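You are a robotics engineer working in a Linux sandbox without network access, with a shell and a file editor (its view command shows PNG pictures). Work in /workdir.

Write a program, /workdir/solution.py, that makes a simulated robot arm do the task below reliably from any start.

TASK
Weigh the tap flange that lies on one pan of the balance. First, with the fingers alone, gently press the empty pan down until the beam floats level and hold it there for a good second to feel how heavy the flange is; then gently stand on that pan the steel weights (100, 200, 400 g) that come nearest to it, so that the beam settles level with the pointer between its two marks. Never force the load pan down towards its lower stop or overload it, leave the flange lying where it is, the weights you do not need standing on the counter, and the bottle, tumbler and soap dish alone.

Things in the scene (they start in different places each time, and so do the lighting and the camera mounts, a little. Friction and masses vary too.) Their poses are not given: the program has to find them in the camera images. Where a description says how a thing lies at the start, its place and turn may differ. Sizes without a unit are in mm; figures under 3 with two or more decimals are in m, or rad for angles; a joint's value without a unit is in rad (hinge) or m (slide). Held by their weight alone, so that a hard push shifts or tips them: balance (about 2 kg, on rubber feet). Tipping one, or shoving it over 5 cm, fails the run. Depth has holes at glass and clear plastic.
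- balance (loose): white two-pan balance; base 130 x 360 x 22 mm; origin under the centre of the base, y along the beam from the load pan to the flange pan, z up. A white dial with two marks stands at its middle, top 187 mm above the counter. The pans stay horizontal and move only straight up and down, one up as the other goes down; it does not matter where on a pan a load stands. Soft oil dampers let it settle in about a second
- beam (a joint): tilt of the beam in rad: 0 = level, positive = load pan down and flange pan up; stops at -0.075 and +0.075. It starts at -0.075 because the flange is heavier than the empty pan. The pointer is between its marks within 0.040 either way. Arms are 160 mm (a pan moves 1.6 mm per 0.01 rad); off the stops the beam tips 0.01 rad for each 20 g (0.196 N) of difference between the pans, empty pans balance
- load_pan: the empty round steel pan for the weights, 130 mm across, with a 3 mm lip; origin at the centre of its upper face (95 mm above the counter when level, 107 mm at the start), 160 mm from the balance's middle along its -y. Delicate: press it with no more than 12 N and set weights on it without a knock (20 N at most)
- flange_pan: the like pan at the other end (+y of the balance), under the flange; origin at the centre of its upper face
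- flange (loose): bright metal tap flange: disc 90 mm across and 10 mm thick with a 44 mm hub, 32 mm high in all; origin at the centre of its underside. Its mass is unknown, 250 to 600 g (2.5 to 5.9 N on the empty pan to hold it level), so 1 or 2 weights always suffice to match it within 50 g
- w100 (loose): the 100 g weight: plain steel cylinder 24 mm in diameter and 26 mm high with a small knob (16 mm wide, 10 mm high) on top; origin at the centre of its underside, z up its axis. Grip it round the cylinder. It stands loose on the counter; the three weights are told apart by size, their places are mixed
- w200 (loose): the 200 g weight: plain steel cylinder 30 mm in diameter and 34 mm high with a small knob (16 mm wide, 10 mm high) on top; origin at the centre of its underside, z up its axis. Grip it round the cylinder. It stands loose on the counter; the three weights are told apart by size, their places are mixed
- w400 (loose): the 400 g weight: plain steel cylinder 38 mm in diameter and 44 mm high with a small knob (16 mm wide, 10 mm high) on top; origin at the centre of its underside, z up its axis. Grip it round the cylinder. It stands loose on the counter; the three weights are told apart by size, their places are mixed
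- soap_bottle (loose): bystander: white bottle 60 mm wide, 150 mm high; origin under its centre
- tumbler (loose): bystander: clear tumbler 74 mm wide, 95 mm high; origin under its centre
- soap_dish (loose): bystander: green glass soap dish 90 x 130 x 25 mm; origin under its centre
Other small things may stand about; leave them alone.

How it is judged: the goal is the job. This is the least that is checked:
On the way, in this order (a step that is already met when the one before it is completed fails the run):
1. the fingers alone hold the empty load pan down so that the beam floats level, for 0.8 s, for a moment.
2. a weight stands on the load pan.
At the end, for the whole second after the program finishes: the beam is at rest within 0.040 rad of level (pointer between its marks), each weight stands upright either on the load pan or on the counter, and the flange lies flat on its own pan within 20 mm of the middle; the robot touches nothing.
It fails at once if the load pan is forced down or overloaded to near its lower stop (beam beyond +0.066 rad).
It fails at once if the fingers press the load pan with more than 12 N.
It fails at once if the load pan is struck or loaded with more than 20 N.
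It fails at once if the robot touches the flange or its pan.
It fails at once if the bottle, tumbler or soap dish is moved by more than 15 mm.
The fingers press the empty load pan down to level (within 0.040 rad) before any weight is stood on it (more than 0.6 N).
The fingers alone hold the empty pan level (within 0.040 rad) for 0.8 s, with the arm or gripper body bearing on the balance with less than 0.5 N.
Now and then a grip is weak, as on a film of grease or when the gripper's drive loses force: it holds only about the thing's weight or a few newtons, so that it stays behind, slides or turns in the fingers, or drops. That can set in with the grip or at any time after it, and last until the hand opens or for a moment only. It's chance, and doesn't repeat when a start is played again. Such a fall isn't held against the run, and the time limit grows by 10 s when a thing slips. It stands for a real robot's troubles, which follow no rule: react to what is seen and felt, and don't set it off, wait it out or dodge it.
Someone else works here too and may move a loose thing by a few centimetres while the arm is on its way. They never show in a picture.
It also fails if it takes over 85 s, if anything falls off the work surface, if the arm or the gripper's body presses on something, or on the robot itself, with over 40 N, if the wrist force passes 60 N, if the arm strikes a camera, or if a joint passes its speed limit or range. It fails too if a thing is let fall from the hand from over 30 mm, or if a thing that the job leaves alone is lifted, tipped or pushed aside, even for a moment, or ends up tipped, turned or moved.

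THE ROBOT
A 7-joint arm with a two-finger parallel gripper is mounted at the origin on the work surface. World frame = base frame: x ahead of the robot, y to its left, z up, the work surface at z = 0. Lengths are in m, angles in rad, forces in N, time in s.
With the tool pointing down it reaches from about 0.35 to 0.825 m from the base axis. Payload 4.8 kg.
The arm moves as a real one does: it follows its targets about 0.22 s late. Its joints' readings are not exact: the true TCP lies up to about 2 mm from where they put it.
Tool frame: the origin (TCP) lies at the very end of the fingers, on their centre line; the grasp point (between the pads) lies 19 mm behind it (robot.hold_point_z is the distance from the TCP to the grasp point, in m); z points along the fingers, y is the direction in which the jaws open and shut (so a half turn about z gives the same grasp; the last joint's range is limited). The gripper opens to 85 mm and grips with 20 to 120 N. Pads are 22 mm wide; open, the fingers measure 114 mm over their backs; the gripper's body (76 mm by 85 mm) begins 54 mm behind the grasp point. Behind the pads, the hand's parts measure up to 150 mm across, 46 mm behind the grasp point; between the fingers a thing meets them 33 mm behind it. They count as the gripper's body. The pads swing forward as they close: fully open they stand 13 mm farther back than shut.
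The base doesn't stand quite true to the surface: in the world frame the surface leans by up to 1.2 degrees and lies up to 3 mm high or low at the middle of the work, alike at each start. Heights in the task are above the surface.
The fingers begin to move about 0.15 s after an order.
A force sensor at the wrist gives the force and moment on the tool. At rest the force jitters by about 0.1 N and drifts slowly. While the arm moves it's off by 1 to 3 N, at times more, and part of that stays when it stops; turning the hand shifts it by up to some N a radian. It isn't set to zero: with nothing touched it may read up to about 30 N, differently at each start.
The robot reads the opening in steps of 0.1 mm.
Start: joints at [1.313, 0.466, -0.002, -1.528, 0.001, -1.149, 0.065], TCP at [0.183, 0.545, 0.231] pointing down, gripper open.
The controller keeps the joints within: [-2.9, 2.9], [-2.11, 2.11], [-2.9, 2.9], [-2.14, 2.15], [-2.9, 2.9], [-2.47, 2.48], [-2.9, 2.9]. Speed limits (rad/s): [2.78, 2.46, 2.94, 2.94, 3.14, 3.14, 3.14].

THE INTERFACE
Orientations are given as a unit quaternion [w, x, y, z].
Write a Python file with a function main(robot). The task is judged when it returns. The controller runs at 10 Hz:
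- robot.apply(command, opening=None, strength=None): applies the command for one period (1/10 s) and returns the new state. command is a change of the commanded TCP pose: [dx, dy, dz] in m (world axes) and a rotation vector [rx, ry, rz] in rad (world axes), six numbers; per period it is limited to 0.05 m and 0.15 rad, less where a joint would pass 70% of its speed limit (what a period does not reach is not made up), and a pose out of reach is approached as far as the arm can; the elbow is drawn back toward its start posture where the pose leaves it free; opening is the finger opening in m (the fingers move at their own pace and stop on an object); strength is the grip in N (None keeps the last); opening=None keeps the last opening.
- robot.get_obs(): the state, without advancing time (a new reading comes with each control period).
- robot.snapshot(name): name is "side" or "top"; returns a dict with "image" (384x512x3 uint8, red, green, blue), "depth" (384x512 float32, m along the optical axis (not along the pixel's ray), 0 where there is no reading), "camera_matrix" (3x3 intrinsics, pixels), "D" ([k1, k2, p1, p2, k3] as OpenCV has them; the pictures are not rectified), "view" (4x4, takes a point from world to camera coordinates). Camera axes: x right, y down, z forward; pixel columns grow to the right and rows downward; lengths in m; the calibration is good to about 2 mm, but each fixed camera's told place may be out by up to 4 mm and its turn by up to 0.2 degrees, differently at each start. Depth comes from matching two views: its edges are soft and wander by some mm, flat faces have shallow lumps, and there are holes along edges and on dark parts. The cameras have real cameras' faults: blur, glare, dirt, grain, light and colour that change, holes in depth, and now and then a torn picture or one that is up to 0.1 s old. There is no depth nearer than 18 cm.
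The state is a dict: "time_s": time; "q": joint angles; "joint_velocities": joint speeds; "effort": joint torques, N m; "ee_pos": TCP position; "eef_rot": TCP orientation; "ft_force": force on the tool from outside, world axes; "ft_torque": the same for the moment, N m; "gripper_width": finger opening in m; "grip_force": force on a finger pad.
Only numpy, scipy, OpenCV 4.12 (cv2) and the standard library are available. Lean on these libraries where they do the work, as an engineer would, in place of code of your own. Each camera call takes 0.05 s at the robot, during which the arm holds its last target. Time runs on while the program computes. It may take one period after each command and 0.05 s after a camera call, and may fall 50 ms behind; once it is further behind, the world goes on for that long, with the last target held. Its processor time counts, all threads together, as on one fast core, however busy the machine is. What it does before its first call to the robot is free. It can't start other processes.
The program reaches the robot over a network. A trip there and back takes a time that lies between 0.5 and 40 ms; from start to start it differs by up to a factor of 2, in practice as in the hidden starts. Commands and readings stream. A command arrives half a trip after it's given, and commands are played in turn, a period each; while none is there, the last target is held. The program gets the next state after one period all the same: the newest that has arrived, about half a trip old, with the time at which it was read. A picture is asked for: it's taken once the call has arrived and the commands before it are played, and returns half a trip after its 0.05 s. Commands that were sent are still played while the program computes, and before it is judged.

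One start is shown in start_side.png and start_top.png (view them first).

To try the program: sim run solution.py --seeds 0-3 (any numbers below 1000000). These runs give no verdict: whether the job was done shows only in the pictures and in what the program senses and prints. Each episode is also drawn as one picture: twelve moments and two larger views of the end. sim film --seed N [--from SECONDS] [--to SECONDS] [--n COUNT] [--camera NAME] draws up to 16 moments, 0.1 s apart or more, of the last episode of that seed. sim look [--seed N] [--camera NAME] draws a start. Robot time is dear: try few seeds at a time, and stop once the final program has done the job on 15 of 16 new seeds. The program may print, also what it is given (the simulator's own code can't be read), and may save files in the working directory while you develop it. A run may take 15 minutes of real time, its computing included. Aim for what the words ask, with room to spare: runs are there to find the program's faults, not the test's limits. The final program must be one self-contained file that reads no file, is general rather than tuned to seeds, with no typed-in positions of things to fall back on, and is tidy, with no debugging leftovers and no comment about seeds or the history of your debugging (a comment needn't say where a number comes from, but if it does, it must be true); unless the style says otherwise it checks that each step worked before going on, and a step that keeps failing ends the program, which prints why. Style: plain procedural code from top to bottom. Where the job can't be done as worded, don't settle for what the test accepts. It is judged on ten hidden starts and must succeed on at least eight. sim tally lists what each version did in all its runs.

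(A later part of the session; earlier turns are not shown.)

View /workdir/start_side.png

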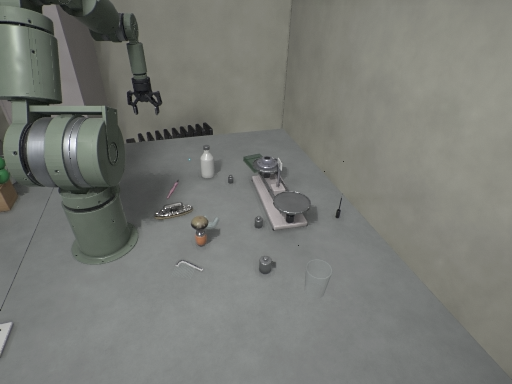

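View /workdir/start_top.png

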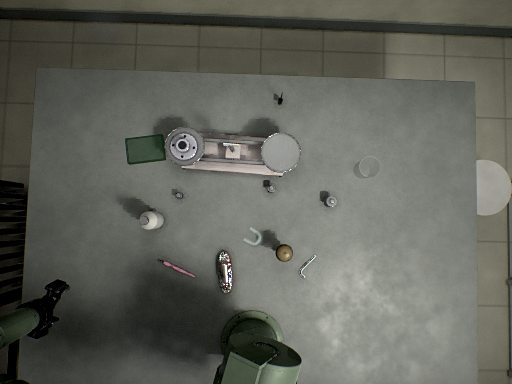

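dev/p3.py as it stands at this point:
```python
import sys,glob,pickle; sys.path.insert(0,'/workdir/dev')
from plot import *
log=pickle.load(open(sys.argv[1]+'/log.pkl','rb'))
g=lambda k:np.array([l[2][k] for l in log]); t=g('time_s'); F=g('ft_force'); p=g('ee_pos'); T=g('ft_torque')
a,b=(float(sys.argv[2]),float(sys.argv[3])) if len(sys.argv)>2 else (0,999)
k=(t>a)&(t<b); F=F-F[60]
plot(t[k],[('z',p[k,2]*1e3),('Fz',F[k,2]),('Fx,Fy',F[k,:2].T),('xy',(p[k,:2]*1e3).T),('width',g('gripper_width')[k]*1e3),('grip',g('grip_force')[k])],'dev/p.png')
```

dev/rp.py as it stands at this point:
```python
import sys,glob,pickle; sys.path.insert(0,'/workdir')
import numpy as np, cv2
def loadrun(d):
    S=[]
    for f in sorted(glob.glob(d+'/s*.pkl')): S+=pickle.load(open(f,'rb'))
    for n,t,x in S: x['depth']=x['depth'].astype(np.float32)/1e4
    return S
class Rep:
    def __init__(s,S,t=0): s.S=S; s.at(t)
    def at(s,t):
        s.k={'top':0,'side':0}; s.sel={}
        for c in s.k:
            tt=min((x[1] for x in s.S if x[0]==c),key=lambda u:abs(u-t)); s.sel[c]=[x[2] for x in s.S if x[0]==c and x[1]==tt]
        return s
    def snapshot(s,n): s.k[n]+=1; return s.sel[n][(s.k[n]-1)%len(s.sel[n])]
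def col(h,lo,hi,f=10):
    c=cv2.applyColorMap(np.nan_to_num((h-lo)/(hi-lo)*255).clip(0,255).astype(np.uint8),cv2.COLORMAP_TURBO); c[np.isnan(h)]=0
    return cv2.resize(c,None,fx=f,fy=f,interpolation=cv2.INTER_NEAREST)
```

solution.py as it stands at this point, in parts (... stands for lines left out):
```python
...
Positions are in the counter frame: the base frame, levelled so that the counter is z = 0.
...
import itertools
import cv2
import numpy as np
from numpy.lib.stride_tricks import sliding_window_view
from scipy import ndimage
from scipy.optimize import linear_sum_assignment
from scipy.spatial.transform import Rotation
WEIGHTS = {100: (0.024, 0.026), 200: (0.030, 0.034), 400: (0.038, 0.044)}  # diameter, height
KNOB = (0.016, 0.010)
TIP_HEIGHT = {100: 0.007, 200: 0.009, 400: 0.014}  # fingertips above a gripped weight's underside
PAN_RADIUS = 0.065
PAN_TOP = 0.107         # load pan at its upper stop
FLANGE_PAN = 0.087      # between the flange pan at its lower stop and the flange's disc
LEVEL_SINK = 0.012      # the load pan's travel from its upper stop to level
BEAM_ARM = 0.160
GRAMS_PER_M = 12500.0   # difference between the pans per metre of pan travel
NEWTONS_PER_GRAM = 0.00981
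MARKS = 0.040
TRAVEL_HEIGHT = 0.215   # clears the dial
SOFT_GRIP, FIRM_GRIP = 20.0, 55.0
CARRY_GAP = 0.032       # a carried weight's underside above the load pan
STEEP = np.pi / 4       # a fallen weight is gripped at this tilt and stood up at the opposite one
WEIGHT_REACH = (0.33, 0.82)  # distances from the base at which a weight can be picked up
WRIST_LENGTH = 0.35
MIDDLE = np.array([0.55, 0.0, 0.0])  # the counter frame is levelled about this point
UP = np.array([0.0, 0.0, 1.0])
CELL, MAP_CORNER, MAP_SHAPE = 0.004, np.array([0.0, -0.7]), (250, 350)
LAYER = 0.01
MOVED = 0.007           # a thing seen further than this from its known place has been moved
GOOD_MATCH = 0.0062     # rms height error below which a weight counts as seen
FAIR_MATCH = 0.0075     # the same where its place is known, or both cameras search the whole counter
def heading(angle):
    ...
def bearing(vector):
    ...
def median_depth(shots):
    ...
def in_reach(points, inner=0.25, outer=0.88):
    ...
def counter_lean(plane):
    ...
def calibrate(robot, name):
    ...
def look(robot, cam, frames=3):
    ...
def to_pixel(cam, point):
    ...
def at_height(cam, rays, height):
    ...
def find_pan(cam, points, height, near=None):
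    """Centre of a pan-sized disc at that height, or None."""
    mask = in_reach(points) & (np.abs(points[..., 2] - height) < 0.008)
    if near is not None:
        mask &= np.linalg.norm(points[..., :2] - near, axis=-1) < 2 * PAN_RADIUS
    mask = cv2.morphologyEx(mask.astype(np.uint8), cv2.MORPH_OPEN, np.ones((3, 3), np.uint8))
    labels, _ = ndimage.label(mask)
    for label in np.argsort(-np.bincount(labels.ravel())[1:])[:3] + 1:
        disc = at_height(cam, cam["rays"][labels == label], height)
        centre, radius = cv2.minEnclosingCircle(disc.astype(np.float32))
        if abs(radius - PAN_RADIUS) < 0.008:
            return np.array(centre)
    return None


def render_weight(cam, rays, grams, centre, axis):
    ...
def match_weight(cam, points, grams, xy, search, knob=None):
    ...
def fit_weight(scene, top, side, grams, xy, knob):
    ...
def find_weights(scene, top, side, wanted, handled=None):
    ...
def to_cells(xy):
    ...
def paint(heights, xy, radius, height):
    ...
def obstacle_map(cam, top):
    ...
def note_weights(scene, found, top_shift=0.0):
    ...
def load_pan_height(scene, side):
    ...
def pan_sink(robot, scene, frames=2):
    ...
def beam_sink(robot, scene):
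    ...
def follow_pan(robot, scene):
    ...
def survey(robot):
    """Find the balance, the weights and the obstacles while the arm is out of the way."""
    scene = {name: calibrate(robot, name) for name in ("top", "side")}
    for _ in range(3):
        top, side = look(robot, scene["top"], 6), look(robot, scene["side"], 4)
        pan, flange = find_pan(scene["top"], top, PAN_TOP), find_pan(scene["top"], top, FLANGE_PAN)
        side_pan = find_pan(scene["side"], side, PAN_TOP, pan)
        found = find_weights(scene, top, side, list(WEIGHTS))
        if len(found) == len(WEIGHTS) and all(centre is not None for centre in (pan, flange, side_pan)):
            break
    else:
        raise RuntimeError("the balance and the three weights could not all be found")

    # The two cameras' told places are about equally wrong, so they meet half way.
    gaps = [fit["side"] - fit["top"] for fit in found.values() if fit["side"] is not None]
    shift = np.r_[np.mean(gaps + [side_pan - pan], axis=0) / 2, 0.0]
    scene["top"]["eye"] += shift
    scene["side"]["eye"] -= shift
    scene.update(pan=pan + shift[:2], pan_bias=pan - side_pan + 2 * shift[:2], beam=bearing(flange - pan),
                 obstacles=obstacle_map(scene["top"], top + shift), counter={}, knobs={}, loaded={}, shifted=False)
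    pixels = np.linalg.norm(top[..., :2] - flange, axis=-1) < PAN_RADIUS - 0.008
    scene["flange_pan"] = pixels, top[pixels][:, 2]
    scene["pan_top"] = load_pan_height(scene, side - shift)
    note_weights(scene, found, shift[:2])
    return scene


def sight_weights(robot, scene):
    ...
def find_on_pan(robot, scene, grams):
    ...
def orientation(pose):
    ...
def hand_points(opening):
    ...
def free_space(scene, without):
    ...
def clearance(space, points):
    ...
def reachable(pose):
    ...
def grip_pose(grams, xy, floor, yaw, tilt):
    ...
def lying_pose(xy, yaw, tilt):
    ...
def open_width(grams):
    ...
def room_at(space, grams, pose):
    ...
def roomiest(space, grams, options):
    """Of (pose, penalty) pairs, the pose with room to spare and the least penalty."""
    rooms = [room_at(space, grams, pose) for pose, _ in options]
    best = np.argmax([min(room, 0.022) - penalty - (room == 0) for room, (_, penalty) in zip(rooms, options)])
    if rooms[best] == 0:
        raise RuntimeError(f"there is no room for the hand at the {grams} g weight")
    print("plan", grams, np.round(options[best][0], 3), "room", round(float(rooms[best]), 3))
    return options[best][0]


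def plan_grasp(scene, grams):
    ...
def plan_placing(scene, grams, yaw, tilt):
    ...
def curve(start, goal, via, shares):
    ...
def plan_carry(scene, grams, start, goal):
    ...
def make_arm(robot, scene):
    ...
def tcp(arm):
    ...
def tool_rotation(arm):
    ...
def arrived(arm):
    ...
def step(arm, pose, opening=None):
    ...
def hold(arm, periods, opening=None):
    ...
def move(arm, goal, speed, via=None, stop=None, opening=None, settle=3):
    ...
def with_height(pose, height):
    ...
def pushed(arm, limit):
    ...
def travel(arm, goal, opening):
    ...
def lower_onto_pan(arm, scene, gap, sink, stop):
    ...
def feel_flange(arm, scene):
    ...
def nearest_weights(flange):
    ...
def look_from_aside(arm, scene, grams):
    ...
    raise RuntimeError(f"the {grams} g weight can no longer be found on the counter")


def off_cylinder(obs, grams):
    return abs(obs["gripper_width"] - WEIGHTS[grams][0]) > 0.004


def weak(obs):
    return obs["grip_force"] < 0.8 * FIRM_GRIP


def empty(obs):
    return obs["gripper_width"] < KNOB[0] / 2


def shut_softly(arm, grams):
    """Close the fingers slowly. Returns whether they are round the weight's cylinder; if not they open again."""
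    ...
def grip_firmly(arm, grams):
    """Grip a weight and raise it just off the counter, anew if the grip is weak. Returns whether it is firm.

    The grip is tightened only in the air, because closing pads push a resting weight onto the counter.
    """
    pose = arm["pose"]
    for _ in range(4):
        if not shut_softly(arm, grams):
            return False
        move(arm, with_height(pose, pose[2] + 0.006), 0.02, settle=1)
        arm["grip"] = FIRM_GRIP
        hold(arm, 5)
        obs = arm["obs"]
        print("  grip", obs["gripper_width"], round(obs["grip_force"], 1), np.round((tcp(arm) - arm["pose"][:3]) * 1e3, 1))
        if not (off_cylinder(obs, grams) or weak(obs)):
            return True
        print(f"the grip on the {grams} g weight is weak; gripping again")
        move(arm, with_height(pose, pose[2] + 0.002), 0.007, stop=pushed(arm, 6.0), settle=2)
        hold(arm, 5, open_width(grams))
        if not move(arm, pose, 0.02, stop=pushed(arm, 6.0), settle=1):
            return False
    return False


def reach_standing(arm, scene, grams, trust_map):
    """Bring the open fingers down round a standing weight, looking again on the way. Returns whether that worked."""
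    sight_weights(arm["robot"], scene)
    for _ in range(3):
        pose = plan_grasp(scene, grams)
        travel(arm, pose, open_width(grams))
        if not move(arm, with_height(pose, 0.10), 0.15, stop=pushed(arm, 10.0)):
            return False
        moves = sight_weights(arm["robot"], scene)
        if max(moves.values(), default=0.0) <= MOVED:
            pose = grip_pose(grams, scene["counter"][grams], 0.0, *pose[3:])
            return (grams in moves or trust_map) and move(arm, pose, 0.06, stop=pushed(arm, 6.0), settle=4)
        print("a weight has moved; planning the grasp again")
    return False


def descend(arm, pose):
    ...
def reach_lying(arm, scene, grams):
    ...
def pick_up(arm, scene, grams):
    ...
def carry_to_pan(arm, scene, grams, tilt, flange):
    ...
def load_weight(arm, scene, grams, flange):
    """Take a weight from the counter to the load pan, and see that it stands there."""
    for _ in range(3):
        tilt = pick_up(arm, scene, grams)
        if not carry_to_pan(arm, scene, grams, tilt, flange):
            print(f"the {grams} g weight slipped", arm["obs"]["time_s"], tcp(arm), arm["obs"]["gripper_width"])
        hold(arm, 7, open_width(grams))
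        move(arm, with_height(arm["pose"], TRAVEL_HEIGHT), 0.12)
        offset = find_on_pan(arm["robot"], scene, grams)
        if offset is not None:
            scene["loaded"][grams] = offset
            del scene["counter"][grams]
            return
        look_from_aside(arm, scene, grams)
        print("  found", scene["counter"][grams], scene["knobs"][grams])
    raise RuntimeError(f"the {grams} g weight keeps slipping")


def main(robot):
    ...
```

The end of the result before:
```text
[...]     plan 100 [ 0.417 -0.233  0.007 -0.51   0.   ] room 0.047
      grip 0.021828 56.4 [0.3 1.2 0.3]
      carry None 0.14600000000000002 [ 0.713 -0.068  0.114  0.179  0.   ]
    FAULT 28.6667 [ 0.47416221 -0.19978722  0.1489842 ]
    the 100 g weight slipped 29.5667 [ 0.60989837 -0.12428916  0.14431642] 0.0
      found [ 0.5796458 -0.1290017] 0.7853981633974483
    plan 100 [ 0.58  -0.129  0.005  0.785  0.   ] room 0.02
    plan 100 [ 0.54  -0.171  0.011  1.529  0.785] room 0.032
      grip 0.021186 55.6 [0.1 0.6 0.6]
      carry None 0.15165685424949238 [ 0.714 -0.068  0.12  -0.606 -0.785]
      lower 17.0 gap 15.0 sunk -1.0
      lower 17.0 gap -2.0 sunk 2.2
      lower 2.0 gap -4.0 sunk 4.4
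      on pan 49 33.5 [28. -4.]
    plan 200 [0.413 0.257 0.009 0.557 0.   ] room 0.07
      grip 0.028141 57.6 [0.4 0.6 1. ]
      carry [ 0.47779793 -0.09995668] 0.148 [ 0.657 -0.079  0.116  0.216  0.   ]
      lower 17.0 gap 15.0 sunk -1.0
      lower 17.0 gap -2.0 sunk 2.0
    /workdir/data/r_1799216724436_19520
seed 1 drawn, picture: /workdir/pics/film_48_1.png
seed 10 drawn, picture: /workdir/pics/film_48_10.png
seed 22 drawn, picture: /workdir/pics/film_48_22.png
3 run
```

```bash
cd /workdir; sim film --seed 22 --from 38 --to 68 --n 16 --camera side;  python3 dev/p3.py data/r_1799216716570_19519
```

View /workdir/pics/film_48_10.png

View /workdir/dev/p.png

```text
picture: /workdir/pics/part_0_22.png
```

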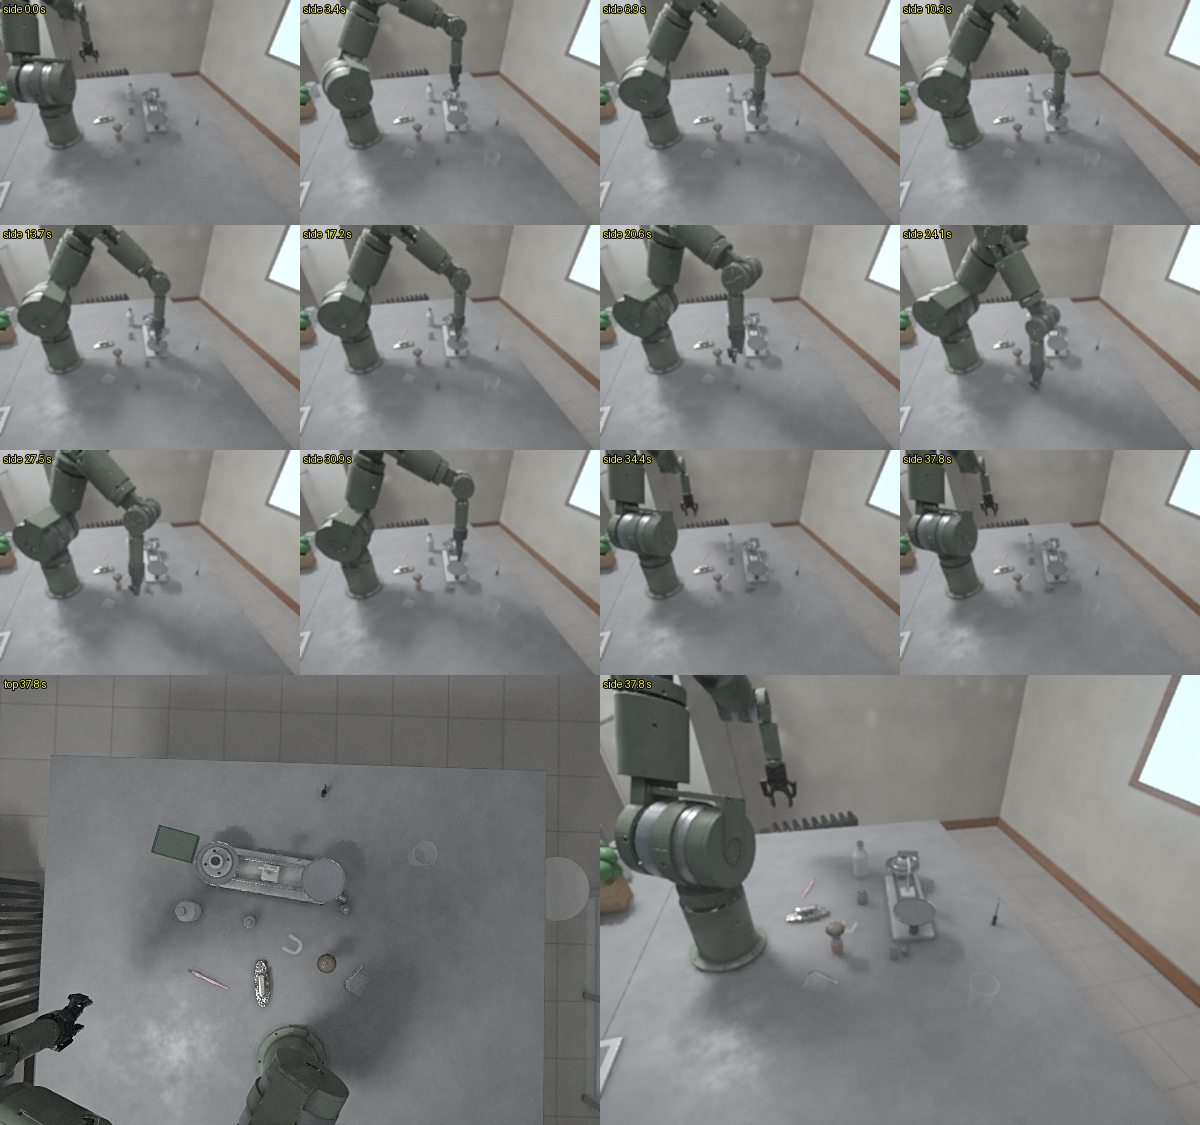

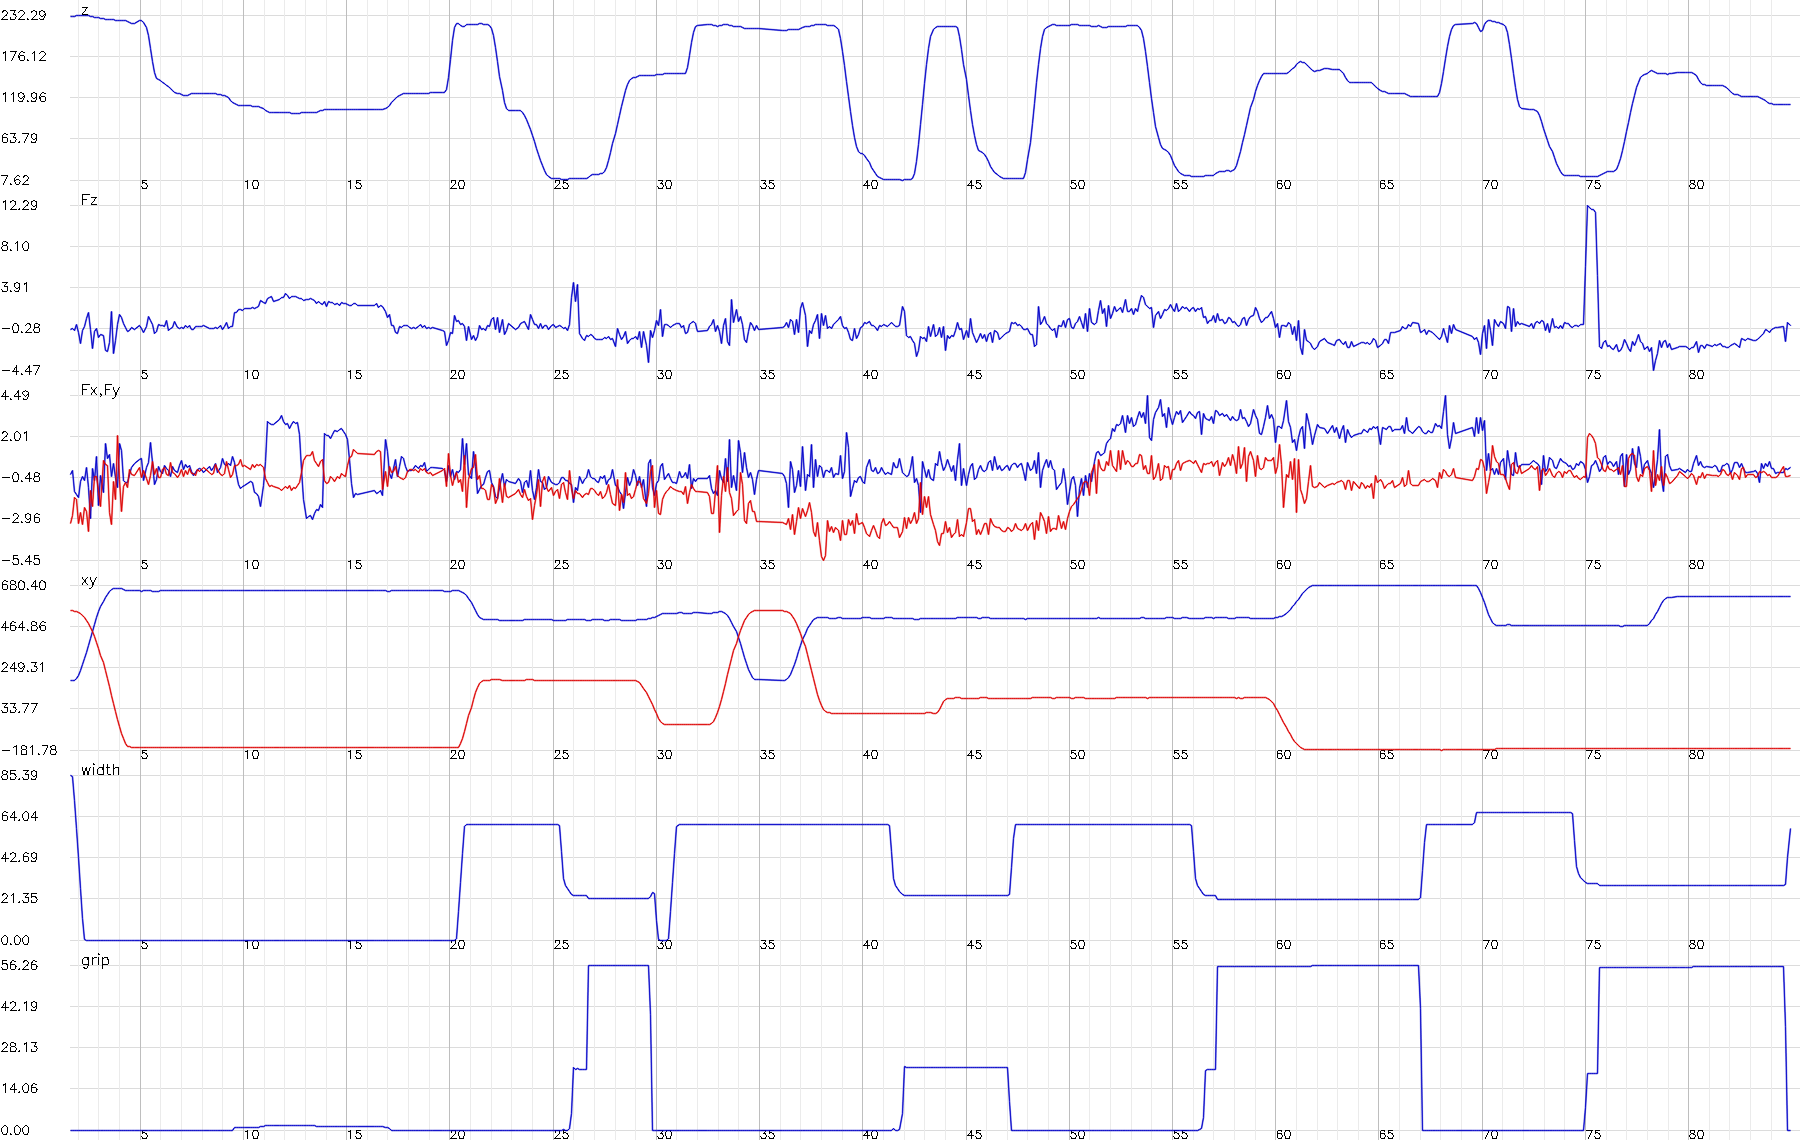

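```bash
cd /workdir; cp solution.py dev/v2.py; python3 - <<'E'
import re
s=open('/workdir/solution.py').read()
def rep(a,b):
    global s
    assert s.count(a)==1,(a,s.count(a)); s=s.replace(a,b)
s=re.sub(r'\n *print\("(  \w[\w ]*|plan|feel)",.*','',s)
rep('''print(f"the {grams} g weight slipped", arm["obs"]["time_s"], tcp(arm), arm["obs"]["gripper_width"])''','''print(f"the {grams} g weight slipped on the way")''')
rep('''        obs = arm["obs"]
        if not (off_cylinder(obs, grams) or weak(obs)):''','''        if not off_cylinder(arm["obs"], grams) and arm["obs"]["grip_force"] > 0.8 * FIRM_GRIP:''')
rep('''def weak(obs):
    return obs["grip_force"] < 0.8 * FIRM_GRIP


''','')
rep('''    best = np.argmax([min(room, 0.022) - penalty - (room == 0) for room, (_, penalty) in zip(rooms, options)])
    if rooms[best] == 0:
        raise RuntimeError(f"there is no room for the hand at the {grams} g weight")
    return options[best][0]
''','''    scored = [(min(room, 0.022) - penalty, pose) for room, (pose, penalty) in zip(rooms, options) if room > 0]
    if not scored:
        raise RuntimeError(f"there is no room for the hand at the {grams} g weight")
    return max(scored, key=lambda entry: entry[0])[1]
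''')
rep('''        if len(found) == len(WEIGHTS) and all(centre is not None for centre in (pan, flange, side_pan)):
''','''        if (len(found) == len(WEIGHTS) and all(centre is not None for centre in (pan, flange, side_pan))
                and abs(np.linalg.norm(flange - pan) - 2 * BEAM_ARM) < 0.02):
''')
rep('cv2.MORPH_OPEN, np.ones((3, 3), np.uint8))\n    labels','cv2.MORPH_OPEN, cv2.getStructuringElement(cv2.MORPH_ELLIPSE, (5, 5)))\n    labels')
rep('move(arm, pose, 0.06, stop=pushed(arm, 6.0), settle=4)','move(arm, pose, 0.06, stop=pushed(arm, 7.0), settle=4)')
open('/workdir/solution.py','w').write(s)
E
cat > dev/t11.py <<'E'
import sys,re,time; sys.path.insert(0,'/workdir/dev')
from rp import *
import solution, v2
for m in (v2,solution):
    sh=[];miss=0
    for d in sorted(glob.glob('data/r_*')):
        S=loadrun(d); r=Rep(S); sc=m.survey(r)
        for t in sorted({x[1] for x in S if x[0]=='side'}):
            r.at(t); side=m.look(r,sc['side'],2)
            try: c=m.find_pan(sc['side'],side,m.load_pan_height(sc,side),sc['pan'])
            except RuntimeError: print('hidden',d,t); continue
            if c is None: miss+=1
            else: sh.append(np.linalg.norm(c+sc['pan_bias']-sc['pan']))
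    print(m.__name__,len(sh),miss,np.percentile(sh,[50,90,99,100]).round(4))
E
python3 dev/t11.py; cat solution.py
```

```text
v2 596 0 [0.0023 0.0043 0.0065 0.0129]
solution 595 1 [0.0026 0.0051 0.0093 0.0163]
"""Weigh the flange: feel its weight on the empty pan, then match it with the steel weights.

Positions are in the counter frame: the base frame, levelled so that the counter is z = 0.
A hand pose is [x, y, z, yaw, tilt]; the jaws open across the yaw heading, and a positive
tilt leans the wrist along that heading.
"""
import itertools

import cv2
import numpy as np
from numpy.lib.stride_tricks import sliding_window_view
from scipy import ndimage
from scipy.optimize import linear_sum_assignment
from scipy.spatial.transform import Rotation

WEIGHTS = {100: (0.024, 0.026), 200: (0.030, 0.034), 400: (0.038, 0.044)}  # diameter, height
KNOB = (0.016, 0.010)
TIP_HEIGHT = {100: 0.007, 200: 0.009, 400: 0.014}  # fingertips above a gripped weight's underside
PAN_RADIUS = 0.065
PAN_TOP = 0.107         # load pan at its upper stop
FLANGE_PAN = 0.087      # between the flange pan at its lower stop and the flange's disc
LEVEL_SINK = 0.012      # the load pan's travel from its upper stop to level
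BEAM_ARM = 0.160
GRAMS_PER_M = 12500.0   # difference between the pans per metre of pan travel
NEWTONS_PER_GRAM = 0.00981
MARKS = 0.040
TRAVEL_HEIGHT = 0.215   # clears the dial
SOFT_GRIP, FIRM_GRIP = 20.0, 55.0
CARRY_GAP = 0.032       # a carried weight's underside above the load pan
STEEP = np.pi / 4       # a fallen weight is gripped at this tilt and stood up at the opposite one
WEIGHT_REACH = (0.33, 0.82)  # distances from the base at which a weight can be picked up
WRIST_LENGTH = 0.35
MIDDLE = np.array([0.55, 0.0, 0.0])  # the counter frame is levelled about this point
UP = np.array([0.0, 0.0, 1.0])
CELL, MAP_CORNER, MAP_SHAPE = 0.004, np.array([0.0, -0.7]), (250, 350)
LAYER = 0.01
MOVED = 0.007           # a thing seen further than this from its known place has been moved
GOOD_MATCH = 0.0062     # rms height error below which a weight counts as seen
FAIR_MATCH = 0.0075     # the same where its place is known, or both cameras search the whole counter


def heading(angle):
    return np.array([np.cos(angle), np.sin(angle)])


def bearing(vector):
    return np.arctan2(vector[1], vector[0])


# ---------------------------------------------------------------- cameras

def median_depth(shots):
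    """Per-pixel median of the depth readings, 0 where no picture has one."""
    stack = np.sort([shot["depth"] for shot in shots], axis=0)
    last = len(stack) - 1
    holes = (stack == 0).sum(axis=0)
    picks = np.minimum([(holes + last) // 2, (holes + last + 1) // 2], last)
    return np.take_along_axis(stack, picks, axis=0).mean(axis=0)


def in_reach(points, inner=0.25, outer=0.88):
    radius = np.hypot(points[..., 0], points[..., 1])
    return (points[..., 0] > 0.15) & (radius > inner) & (radius < outer)


def counter_lean(plane):
    return Rotation.from_rotvec([plane[1], -plane[0], 0.0])


def calibrate(robot, name):
    """Fit the counter in one camera and express that camera in the counter frame."""
    shots = [robot.snapshot(name) for _ in range(3)]
    matrix, distortion = shots[0]["camera_matrix"], np.asarray(shots[0]["D"])
    rows, cols = shots[0]["depth"].shape
    pixels = np.dstack(np.meshgrid(np.arange(float(cols)), np.arange(float(rows))))
    flat = cv2.undistortPoints(pixels.reshape(-1, 1, 2), matrix, distortion).reshape(rows, cols, 2)
    pose = np.linalg.inv(shots[0]["view"])
    rays = np.dstack([flat, np.ones((rows, cols))]) @ pose[:3, :3].T
    points = (pose[:3, 3] + rays * median_depth(shots)[..., None])[::3, ::3]
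    points = points[in_reach(points) & (np.abs(points[..., 1]) < 0.5)] - MIDDLE
    design = np.c_[points[:, :2], np.ones(len(points))]
    plane = np.zeros(3)
    for band in (0.025, 0.010, 0.006, 0.005):
        near = np.abs(points[:, 2] - design @ plane) < band
        plane = np.linalg.lstsq(design[near], points[near, 2], rcond=None)[0]
    lean = counter_lean(plane).as_matrix()
    return {"name": name, "plane": plane, "matrix": matrix, "distortion": distortion,
            "eye": (pose[:3, 3] - MIDDLE - plane[2] * UP) @ lean + MIDDLE,
            "turn": lean.T @ pose[:3, :3], "rays": (rays @ lean).astype(np.float32)}


def look(robot, cam, frames=3):
    """The point that each pixel sees, NaN in depth holes."""
    depth = median_depth([robot.snapshot(cam["name"]) for _ in range(frames)])
    depth[depth == 0] = np.nan
    return cam["eye"].astype(np.float32) + cam["rays"] * depth[..., None]


def to_pixel(cam, point):
    local = (point - cam["eye"]) @ cam["turn"]
    pixel = cv2.projectPoints(local[None], np.zeros(3), np.zeros(3), cam["matrix"], cam["distortion"])[0]
    return np.round(pixel.ravel()[::-1]).astype(int)


def at_height(cam, rays, height):
    """Where rays cross a level plane."""
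    return cam["eye"][:2] + rays[..., :2] / rays[..., 2:] * (height - cam["eye"][2])


# ---------------------------------------------------------------- finding things

def find_pan(cam, points, height, near=None):
    """Centre of a pan-sized disc at that height, or None."""
    mask = in_reach(points) & (np.abs(points[..., 2] - height) < 0.008)
    if near is not None:
        mask &= np.linalg.norm(points[..., :2] - near, axis=-1) < 2 * PAN_RADIUS
    mask = cv2.morphologyEx(mask.astype(np.uint8), cv2.MORPH_OPEN, cv2.getStructuringElement(cv2.MORPH_ELLIPSE, (5, 5)))
    labels, _ = ndimage.label(mask)
    for label in np.argsort(-np.bincount(labels.ravel())[1:])[:3] + 1:
        disc = at_height(cam, cam["rays"][labels == label], height)
        centre, radius = cv2.minEnclosingCircle(disc.astype(np.float32))
        if abs(radius - PAN_RADIUS) < 0.008:
            return np.array(centre)
    return None


def render_weight(cam, rays, grams, centre, axis):
    """The blurred height image that a weight on the counter would give along these rays."""
    diameter, height = WEIGHTS[grams]
    fine = cv2.resize(rays, None, fx=3, fy=3).astype(float)
    offset = cam["eye"] - centre
    along, along0 = fine @ axis, offset @ axis
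    across, across0 = fine - along[..., None] * axis, offset - along0 * axis
    a, b = (across ** 2).sum(axis=-1), across @ across0
    depth = -cam["eye"][2] / fine[..., 2]
    with np.errstate(invalid="ignore", divide="ignore"):
        for width, top in ((diameter, height / 2), (KNOB[0], height / 2 + KNOB[1])):
            root = np.sqrt(b * b - a * (across0 @ across0 - width ** 2 / 4))
            ends = (-height / 2 - along0) / along, (top - along0) / along
            enter = np.maximum((-b - root) / a, np.minimum(*ends))
            leave = np.minimum((-b + root) / a, np.maximum(*ends))
            depth = np.where(enter < leave, np.minimum(depth, enter), depth)
    image = cv2.resize(cam["eye"][2] + depth * fine[..., 2], rays.shape[1::-1], interpolation=cv2.INTER_AREA)
    return cv2.GaussianBlur(image, (0, 0), 1.1)


def match_weight(cam, points, grams, xy, search, knob=None):
    """Best place for a weight within `search` pixels of xy, and the rms height error there.

    The weight stands upright, or lies with its knob at the heading `knob`.
    """
    diameter, height = WEIGHTS[grams]
    axis = UP if knob is None else np.r_[heading(knob), 0.0]
    centre = np.r_[xy, (height if knob is None else diameter) / 2]
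    half = 14
    for reach in (search, 1):
        row, col = to_pixel(cam, centre)
        pad = half + reach + 1
        seen = points[max(row - pad, 0):row + pad + 1, max(col - pad, 0):col + pad + 1, 2]
        if seen.shape != (2 * pad + 1, 2 * pad + 1):
            return centre[:2], 1.0
        rays = cam["rays"][row - half:row + half + 1, col - half:col + half + 1]
        model = render_weight(cam, rays, grams, centre, axis)
        outline = model > 0.002
        errors = np.abs(sliding_window_view(seen, model.shape)[:, :, outline] - model[outline])
        cost = (np.minimum(np.nan_to_num(errors, nan=0.008), 0.012) ** 2).mean(axis=-1)
        i, j = np.add(np.unravel_index(cost[1:-1, 1:-1].argmin(), (2 * reach + 1,) * 2), 1)
        down, right = [k - reach - 1 + np.clip((c[0] - c[2]) / max(2 * (c[0] - 2 * c[1] + c[2]), 1e-12), -0.5, 0.5)
                       for k, c in ((i, cost[i - 1:i + 2, j]), (j, cost[i, j - 1:j + 2]))]
        ray = cv2.getRectSubPix(cam["rays"], (1, 1), (col + right, row + down))[0, 0]
        centre[:2] += at_height(cam, ray, centre[2]) - at_height(cam, cam["rays"][row, col], centre[2])
    return centre[:2], np.sqrt(cost[i, j])


def fit_weight(scene, top, side, grams, xy, knob):
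    """Match a weight near xy in both cameras; the side one may have it hidden."""
    top_xy, top_error = match_weight(scene["top"], top, grams, xy, 2, knob)
    side_xy, side_error = match_weight(scene["side"], side, grams, top_xy, 4, knob)
    return {"top": top_xy, "side": side_xy if side_error < GOOD_MATCH else None, "knob": knob,
            "error": (top_error + min(side_error, top_error + 0.002)) / 2}


def find_weights(scene, top, side, wanted, handled=None):
    """Give each wanted weight the bump on the counter that fits it best. The handled one may have fallen over."""
    heights = cv2.GaussianBlur(np.nan_to_num(top[..., 2]), (0, 0), 1.0)
    peaks = (heights == ndimage.maximum_filter(heights, 9)) & (heights > 0.016) & (heights < 0.065)
    bumps = top[peaks & in_reach(top, *WEIGHT_REACH)]
    fits = {}
    errors = np.ones((len(wanted), max(len(bumps), len(wanted))))
    for (i, grams), (j, bump) in itertools.product(enumerate(wanted), enumerate(bumps)):
        knobs = [None]
        if grams == handled and bump[2] < WEIGHTS[grams][0] + 0.012:
            knobs += list(np.radians(np.arange(0, 360, 15)))
        fits[i, j] = min((fit_weight(scene, top, side, grams, bump[:2], knob) for knob in knobs),
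                         key=lambda fit: fit["error"])
        errors[i, j] = fits[i, j]["error"]
    return {wanted[i]: fits[i, j] for i, j in zip(*linear_sum_assignment(errors)) if errors[i, j] < FAIR_MATCH}


def to_cells(xy):
    return tuple(np.moveaxis(np.clip(((xy - MAP_CORNER) / CELL).astype(int), 0, np.subtract(MAP_SHAPE, 1)), -1, 0))


def paint(heights, xy, radius, height):
    cv2.circle(heights, tuple(int(k) for k in to_cells(xy)[::-1]), int(round(radius / CELL)), height, -1)


def obstacle_map(cam, top):
    """Height of whatever stands on the counter; wide depth holes are glass, as high as the tumbler."""
    holes = ndimage.binary_fill_holes(np.isnan(top[..., 2])).astype(np.uint8)
    glass = cv2.morphologyEx(holes, cv2.MORPH_OPEN, np.ones((13, 13), np.uint8)) > 0
    glass = at_height(cam, cam["rays"][glass], 0.05)
    points = np.r_[top[top[..., 2] < 0.2], np.c_[glass, np.full(len(glass), 0.095)]]
    points = points[in_reach(points)]
    heights = np.zeros(MAP_SHAPE, np.float32)
    np.maximum.at(heights, to_cells(points[:, :2]), points[:, 2])
    return cv2.morphologyEx(heights, cv2.MORPH_CLOSE, np.ones((3, 3), np.uint8))


def note_weights(scene, found, top_shift=0.0):
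    """Record where and how the weights lie, and take them off the map of fixed obstacles."""
    for grams, fit in found.items():
        xy = fit["top"] + top_shift if fit["side"] is None else (fit["top"] + fit["side"]) / 2
        scene["counter"][grams], scene["knobs"][grams] = xy, fit["knob"]
        paint(scene["obstacles"], xy, WEIGHTS[grams][0] / 2 + 0.012, 0.0)
        if fit["knob"] is not None:
            paint(scene["obstacles"], xy + heading(fit["knob"]) * 0.012, WEIGHTS[grams][0] / 2 + 0.012, 0.0)


def load_pan_height(scene, side):
    """Height of the load pan's bare face as the side camera sees it."""
    face = np.linalg.norm(side[..., :2] - scene["pan"], axis=-1) < PAN_RADIUS - 0.010
    face &= np.abs(side[..., 2] - PAN_TOP + LEVEL_SINK) < LEVEL_SINK + 0.006
    face = ndimage.binary_erosion(face, iterations=2)
    if face.sum() < 30:
        raise RuntimeError("the load pan is out of the side camera's sight")
    return float(np.median(side[face][:, 2]))


def pan_sink(robot, scene, frames=2):
    """How far the load pan stands below its upper stop."""
    return scene["pan_top"] - load_pan_height(scene, look(robot, scene["side"], frames))


def beam_sink(robot, scene):
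    """The same more exactly, with the rise of the flange pan wherever the top camera sees that."""
    pixels, start = scene["flange_pan"]
    rise = look(robot, scene["top"], 5)[pixels][:, 2] - start
    rise = rise[np.abs(rise - LEVEL_SINK) < LEVEL_SINK + 0.008]
    sunk = pan_sink(robot, scene, 3)
    if not scene["shifted"] and len(rise) > len(start) / 3 and abs(np.median(rise) - sunk) < 0.004:
        return (2 * float(np.median(rise)) + sunk) / 3
    return sunk


def follow_pan(robot, scene):
    """Check that the load pan is still where it was, and follow it if not."""
    for _ in range(3):
        side = look(robot, scene["side"], 2)
        centre = find_pan(scene["side"], side, load_pan_height(scene, side), scene["pan"])
        if centre is not None:
            shift = centre + scene["pan_bias"] - scene["pan"]
            if np.linalg.norm(shift) > 0.008:
                print(f"the load pan has moved by {np.round(shift * 1000)} mm")
                scene.update(pan=scene["pan"] + shift, shifted=True)
            return
    raise RuntimeError("the load pan can no longer be found")


def survey(robot):
    """Find the balance, the weights and the obstacles while the arm is out of the way."""
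    scene = {name: calibrate(robot, name) for name in ("top", "side")}
    for _ in range(3):
        top, side = look(robot, scene["top"], 6), look(robot, scene["side"], 4)
        pan, flange = find_pan(scene["top"], top, PAN_TOP), find_pan(scene["top"], top, FLANGE_PAN)
        side_pan = find_pan(scene["side"], side, PAN_TOP, pan)
        found = find_weights(scene, top, side, list(WEIGHTS))
        if (len(found) == len(WEIGHTS) and all(centre is not None for centre in (pan, flange, side_pan))
                and abs(np.linalg.norm(flange - pan) - 2 * BEAM_ARM) < 0.02):
            break
    else:
        raise RuntimeError("the balance and the three weights could not all be found")

    # The two cameras' told places are about equally wrong, so they meet half way.
    gaps = [fit["side"] - fit["top"] for fit in found.values() if fit["side"] is not None]
    shift = np.r_[np.mean(gaps + [side_pan - pan], axis=0) / 2, 0.0]
    scene["top"]["eye"] += shift
    scene["side"]["eye"] -= shift
    scene.update(pan=pan + shift[:2], pan_bias=pan - side_pan + 2 * shift[:2], beam=bearing(flange - pan),
                 obstacles=obstacle_map(scene["top"], top + shift), counter={}, knobs={}, loaded={}, shifted=False)
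    pixels = np.linalg.norm(top[..., :2] - flange, axis=-1) < PAN_RADIUS - 0.008
    scene["flange_pan"] = pixels, top[pixels][:, 2]
    scene["pan_top"] = load_pan_height(scene, side - shift)
    note_weights(scene, found, shift[:2])
    return scene


def sight_weights(robot, scene):
    """Follow the counter's weights with the side camera. Returns how far each one seen has moved."""
< truncated lines 302-442 >
... np.linspace(0.15, 1, 25))])
    for height in goal[2] + np.arange(CARRY_GAP, 0.13, 0.015):
        if clearance(space, points + UP * height) > 0.015:
            break
    return via, height


# ---------------------------------------------------------------- moving

def make_arm(robot, scene):
    """The arm's state: its latest reading and its commanded pose in the counter frame."""
    plane = (scene["top"]["plane"] + scene["side"]["plane"]) / 2
    arm = {"robot": robot, "obs": robot.get_obs(), "lean": counter_lean(plane), "lift": plane[2],
           "grip": SOFT_GRIP}
    arm["rotation"] = tool_rotation(arm)
    arm["pose"] = np.r_[tcp(arm), bearing(arm["rotation"].apply([1, 0, 0])), 0.0]
    arm["home"] = arm["pose"].copy()
    return arm


def tcp(arm):
    return arm["lean"].inv().apply(arm["obs"]["ee_pos"] - MIDDLE - UP * arm["lift"]) + MIDDLE


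def tool_rotation(arm):
    return arm["lean"].inv() * Rotation.from_quat(np.roll(arm["obs"]["eef_rot"], -1))


def arrived(arm):
    return (np.linalg.norm(tcp(arm) - arm["pose"][:3]) < 0.006
            and (tool_rotation(arm) * arm["rotation"].inv()).magnitude() < 0.03)


def step(arm, pose, opening=None):
    rotation = orientation(pose)
    change = arm["lean"].apply([pose[:3] - arm["pose"][:3], (rotation * arm["rotation"].inv()).as_rotvec()])
    arm["obs"] = arm["robot"].apply(change.ravel(), opening=opening, strength=arm["grip"])
    arm["pose"], arm["rotation"] = np.array(pose), rotation


def hold(arm, periods, opening=None):
    """Stay put. Returns the mean upward force on the hand and the mean height of the fingertips."""
    readings = []
    for _ in range(periods):
        step(arm, arm["pose"], opening)
        readings.append((arm["obs"]["ft_force"] @ arm["lean"].apply(UP), tcp(arm)[2]))
    return np.mean(readings, axis=0)


def move(arm, goal, speed, via=None, stop=None, opening=None, settle=3):
    """Move smoothly at that mean speed. Returns False, halted, as soon as stop(reading) is true."""
    start = arm["pose"]
    length = np.linalg.norm(np.diff(curve(start, goal, via, np.linspace(0, 1, 9))[:, :3], axis=0), axis=1).sum()
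    seconds = max(length / speed, np.abs(goal - start)[3:].max() / 0.8, 1.6 * np.sqrt(length), 0.1)
    times = np.linspace(0, 1, int(np.ceil(seconds * 10)) + 1)[1:]
    for pose in [*curve(start, goal, via, times ** 2 * (3 - 2 * times)), *[goal] * settle]:
        step(arm, pose, opening)
        if stop and stop(arm["obs"]):
            step(arm, with_height(pose, max(pose[2], tcp(arm)[2])))  # take back any descent still to come
            return False
    return True


def with_height(pose, height):
    return np.r_[pose[:2], height, pose[3:]]


def pushed(arm, limit):
    """A stop test: the upward force has grown by that much from now."""
    start = arm["obs"]["ft_force"][2]
    return lambda obs: obs["ft_force"][2] - start > limit


def travel(arm, goal, opening):
    """Take the empty hand up, and round the base to above the goal."""
    if arm["pose"][2] < TRAVEL_HEIGHT - 0.005:
        move(arm, with_height(arm["pose"], TRAVEL_HEIGHT), 0.2, settle=1)
    start = arm["pose"]
    half = (bearing(goal) - bearing(start)) / 2
    radius = (np.linalg.norm(start[:2]) + np.linalg.norm(goal[:2])) / 2
    goal = with_height(goal, TRAVEL_HEIGHT)
    move(arm, goal, 0.35, heading(bearing(start) + half) * radius / np.cos(half), opening=opening, settle=4)
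    for _ in range(3):
        if not arrived(arm):
            hold(arm, 5)
        if arrived(arm):
            return
        arm["pose"], arm["rotation"] = np.r_[tcp(arm), goal[3:]], tool_rotation(arm)  # make up what was cut short
        move(arm, goal, 0.2, settle=4)
    raise RuntimeError("the arm does not reach its goal")


def lower_onto_pan(arm, scene, gap, sink, stop):
    """Go down until the pan has sunk by `sink`, in steps too short to take it near its lower stop.

    `gap` is the free distance expected before contact. Returns False if stop(reading) ends it.
    """
    rest = sunk = max(pan_sink(arm["robot"], scene), 0.0)
    sink = max(sink, rest + 0.004)
    for _ in range(8):
        touching = sunk > rest + 0.0025
        if touching and sunk > sink - 0.0015:
            return True
        wanted = sink - sunk + (0.0 if touching else max(gap, 0.0))
        drop = max(min(wanted, LEVEL_SINK + 0.005 - max(sunk, rest)), 0.002)
        gap -= drop
        if not move(arm, with_height(arm["pose"], arm["pose"][2] - drop), 0.012 if gap < 0.003 else 0.025,
                    stop=stop, settle=4):
            return False
        sunk = pan_sink(arm["robot"], scene)
    raise RuntimeError("the load pan does not follow the hand")


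# ---------------------------------------------------------------- the job

def feel_flange(arm, scene):
    """Hold the empty pan level with the shut fingers and return the flange's mass in grams.

    The force reading depends a little on the way the arm last moved, so both the free and the
    pressed force are read once after a move down and once after a move up.
    """
    robot = arm["robot"]
    for _ in range(3):
        travel(arm, np.r_[scene["pan"], 0.0, bearing(scene["pan"]), 0.0], 0.0)
        follow_pan(robot, scene)
        ready = np.r_[scene["pan"], PAN_TOP + 0.010, arm["pose"][3:]]
        move(arm, with_height(ready, PAN_TOP + 0.03), 0.12, settle=0)
        move(arm, ready, 0.025, settle=6)
        before = hold(arm, 10)[0]
        if lower_onto_pan(arm, scene, 0.010, LEVEL_SINK + 0.0005, pushed(arm, 9.0)):
            pressed = [hold(arm, 15)]
            move(arm, with_height(arm["pose"], arm["pose"][2] + 0.0035), 0.007, settle=3)
            pressed.append(hold(arm, 15))
            sunk = beam_sink(robot, scene)
            level = hold(arm, 1)[1] + sunk - LEVEL_SINK
            move(arm, ready, 0.02, settle=6)
            after = hold(arm, 10)[0]
            forces, above_level = (np.array(pressed) - [(before + after) / 2, level]).T
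            masses = forces / NEWTONS_PER_GRAM + above_level * GRAMS_PER_M
            steady = np.ptp(masses) < 90 and abs(before - after) < 0.7
            if steady and np.abs(above_level).min() < 0.004 and 200 < masses.mean() < 650:
                error = level - (PAN_TOP - LEVEL_SINK)  # the touch tells heights better than the cameras do
                arm["lift"] += error
                arm["pose"][2] -= error
                return masses.mean()
        print("the pan was not held level with a steady force; pressing again")
    raise RuntimeError("the flange's weight could not be felt")


def nearest_weights(flange):
    """Lightest first: the pan then stays at its upper stop until the last weight is set down."""
    sets = [chosen for count in (1, 2) for chosen in itertools.combinations(sorted(WEIGHTS), count)]
    return min(sets, key=lambda chosen: abs(sum(chosen) - flange))


def look_from_aside(arm, scene, grams):
    """Clear the cameras' view and map the counter afresh, with that weight on it."""
    travel(arm, arm["home"], None)
    for _ in range(3):
        top, side = look(arm["robot"], scene["top"], 6), look(arm["robot"], scene["side"], 4)
        found = find_weights(scene, top, side, list(scene["counter"]), grams)
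        if grams in found:
            scene["obstacles"] = obstacle_map(scene["top"], top)
            note_weights(scene, found)
            return
    raise RuntimeError(f"the {grams} g weight can no longer be found on the counter")


def off_cylinder(obs, grams):
    return abs(obs["gripper_width"] - WEIGHTS[grams][0]) > 0.004


def empty(obs):
    return obs["gripper_width"] < KNOB[0] / 2


def shut_softly(arm, grams):
    """Close the fingers slowly. Returns whether they are round the weight's cylinder; if not they open again."""
    arm["grip"] = SOFT_GRIP
    for spare in (0.014, 0.008, 0.005, 0.003, 0.0015, 0.0, -0.001):
        hold(arm, 1, WEIGHTS[grams][0] + spare)
    hold(arm, 3, 0.0)
    if off_cylinder(arm["obs"], grams):
        hold(arm, 5, open_width(grams))
        return False
    return True


def grip_firmly(arm, grams):
    """Grip a weight and raise it just off the counter, anew if the grip is weak. Returns whether it is firm.

    The grip is tightened only in the air, because closing pads push a resting weight onto the counter.
    """
    pose = arm["pose"]
    for _ in range(4):
        if not shut_softly(arm, grams):
            return False
        move(arm, with_height(pose, pose[2] + 0.006), 0.02, settle=1)
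        arm["grip"] = FIRM_GRIP
        hold(arm, 5)
        if not off_cylinder(arm["obs"], grams) and arm["obs"]["grip_force"] > 0.8 * FIRM_GRIP:
            return True
        print(f"the grip on the {grams} g weight is weak; gripping again")
        move(arm, with_height(pose, pose[2] + 0.002), 0.007, stop=pushed(arm, 6.0), settle=2)
        hold(arm, 5, open_width(grams))
        if not move(arm, pose, 0.02, stop=pushed(arm, 6.0), settle=1):
            return False
    return False


def reach_standing(arm, scene, grams, trust_map):
    """Bring the open fingers down round a standing weight, looking again on the way. Returns whether that worked."""
    sight_weights(arm["robot"], scene)
    for _ in range(3):
        pose = plan_grasp(scene, grams)
        travel(arm, pose, open_width(grams))
        if not move(arm, with_height(pose, 0.10), 0.15, stop=pushed(arm, 10.0)):
            return False
        moves = sight_weights(arm["robot"], scene)
        if max(moves.values(), default=0.0) <= MOVED:
            pose = grip_pose(grams, scene["counter"][grams], 0.0, *pose[3:])
            return (grams in moves or trust_map) and move(arm, pose, 0.06, stop=pushed(arm, 7.0), settle=4)
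        print("a weight has moved; planning the grasp again")
    return False


def descend(arm, pose):
    return (move(arm, with_height(pose, pose[2] + 0.035), 0.15, stop=pushed(arm, 10.0), settle=0)
            and move(arm, pose, 0.035, stop=pushed(arm, 6.0), settle=4))


def reach_lying(arm, scene, grams):
    """Bring the open fingers round a fallen weight, leaning towards its knob. Returns whether that worked.

    Where the hand cannot lean that way, it first lays the weight down where it can.
    """
    space, xy = free_space(scene, grams), scene["counter"][grams]
    knob = bearing(xy) + bearing(heading(scene["knobs"][grams] - bearing(xy)))
    pose = lying_pose(xy, knob, STEEP)
    if room_at(space, grams, pose) < 0.010:
        flip = np.pi * np.round((bearing(xy) - knob) / np.pi)
        above = roomiest(space, grams, [(lying_pose(xy, knob + flip, 0.0), 0.0)])
        places = [xy + 0.04 * np.array(shift) for shift in itertools.product(range(-2, 3), repeat=2)]
        layings = [(place, bearing(place) + turn) for place in places for turn in np.radians(np.arange(-105, 106, 35))]
        pose = roomiest(space, grams, [
            (lying_pose(place, yaw, STEEP), 0.05 * np.linalg.norm(place - xy) + 0.001 * abs(yaw - knob))
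            for place, yaw in layings
            if room_at(space, grams, lying_pose(place, yaw + flip, 0.0)) > 0.010])
        xy = pose[:2] + heading(pose[3]) * 0.003 * np.sin(STEEP)
        laid = lying_pose(xy, pose[3] + flip, 0.0) + np.r_[0.002 * UP, 0.0, 0.0]
        travel(arm, above, open_width(grams))
        if not (descend(arm, above) and shut_softly(arm, grams)):
            return False
        travel(arm, laid, None)
        held = not empty(arm["obs"]) and descend(arm, laid)
        hold(arm, 6, open_width(grams))
        if not held:
            return False
    travel(arm, pose, open_width(grams))
    return descend(arm, pose)


def pick_up(arm, scene, grams):
    """Grip a weight firmly. Returns the hand's tilt at which the weight is upright."""
    if scene["shifted"]:
        look_from_aside(arm, scene, grams)
    for attempt in range(4):
        standing = scene["knobs"][grams] is None
        reached = reach_standing(arm, scene, grams, attempt > 0) if standing else reach_lying(arm, scene, grams)
        if reached and grip_firmly(arm, grams):
            return arm["pose"][4] if standing else -STEEP
        print(f"the {grams} g weight was not gripped; looking again")
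        look_from_aside(arm, scene, grams)
    raise RuntimeError(f"the {grams} g weight could not be gripped")


def carry_to_pan(arm, scene, grams, tilt, flange):
    """Bring the gripped weight to rest on the load pan. Returns False if it slips away first."""
    goal = plan_placing(scene, grams, arm["pose"][3], tilt)
    via, height = plan_carry(scene, grams, arm["pose"], goal)
    slide = WEIGHTS[grams][1] + KNOB[1] - TIP_HEIGHT[grams]  # how much lower it hangs if caught by its knob
    for extra, slipped in ((0.0, lambda obs: off_cylinder(obs, grams)), (slide, empty)):
        if (move(arm, with_height(arm["pose"], height + extra), 0.09, stop=slipped, settle=1)
                and move(arm, with_height(goal, height + extra), 0.15, via, stop=slipped, settle=4)):
            break
        hold(arm, 3)
        if empty(arm["obs"]):
            return False
        via = None
    follow_pan(arm["robot"], scene)
    goal = plan_placing(scene, grams, goal[3], tilt)
    move(arm, with_height(goal, arm["pose"][2]), 0.06, settle=0)
    move(arm, with_height(goal, goal[2] + CARRY_GAP + extra), 0.06, settle=0)
    balanced = LEVEL_SINK + (sum(scene["loaded"]) + grams - flange) / GRAMS_PER_M
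    blocked = pushed(arm, 10.0)
    return lower_onto_pan(arm, scene, CARRY_GAP, min(balanced, LEVEL_SINK), lambda obs: empty(obs) or blocked(obs))


def load_weight(arm, scene, grams, flange):
    """Take a weight from the counter to the load pan, and see that it stands there."""
    for _ in range(3):
        tilt = pick_up(arm, scene, grams)
        if not carry_to_pan(arm, scene, grams, tilt, flange):
            print(f"the {grams} g weight slipped on the way")
        hold(arm, 7, open_width(grams))
        move(arm, with_height(arm["pose"], TRAVEL_HEIGHT), 0.12)
        offset = find_on_pan(arm["robot"], scene, grams)
        if offset is not None:
            scene["loaded"][grams] = offset
            del scene["counter"][grams]
            return
        look_from_aside(arm, scene, grams)
    raise RuntimeError(f"the {grams} g weight keeps slipping")


def main(robot):
    try:
        scene = survey(robot)
        arm = make_arm(robot, scene)
        flange = feel_flange(arm, scene)
        chosen = nearest_weights(flange)
        print(f"the flange feels like {flange:.0f} g; loading {chosen}")
        for grams in chosen:
            load_weight(arm, scene, grams, flange)
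        hold(arm, 5)
        tilt = (beam_sink(robot, scene) - LEVEL_SINK) / BEAM_ARM
        if abs(tilt) > MARKS:
            raise RuntimeError(f"the beam settled at {tilt:+.3f} rad, outside its marks")
        print(f"done: the beam stands at {tilt:+.3f} rad, so the flange weighs "
              f"{sum(chosen) - tilt * BEAM_ARM * GRAMS_PER_M:.0f} g")
    except RuntimeError as reason:
        print(f"stopped: {reason}")
```

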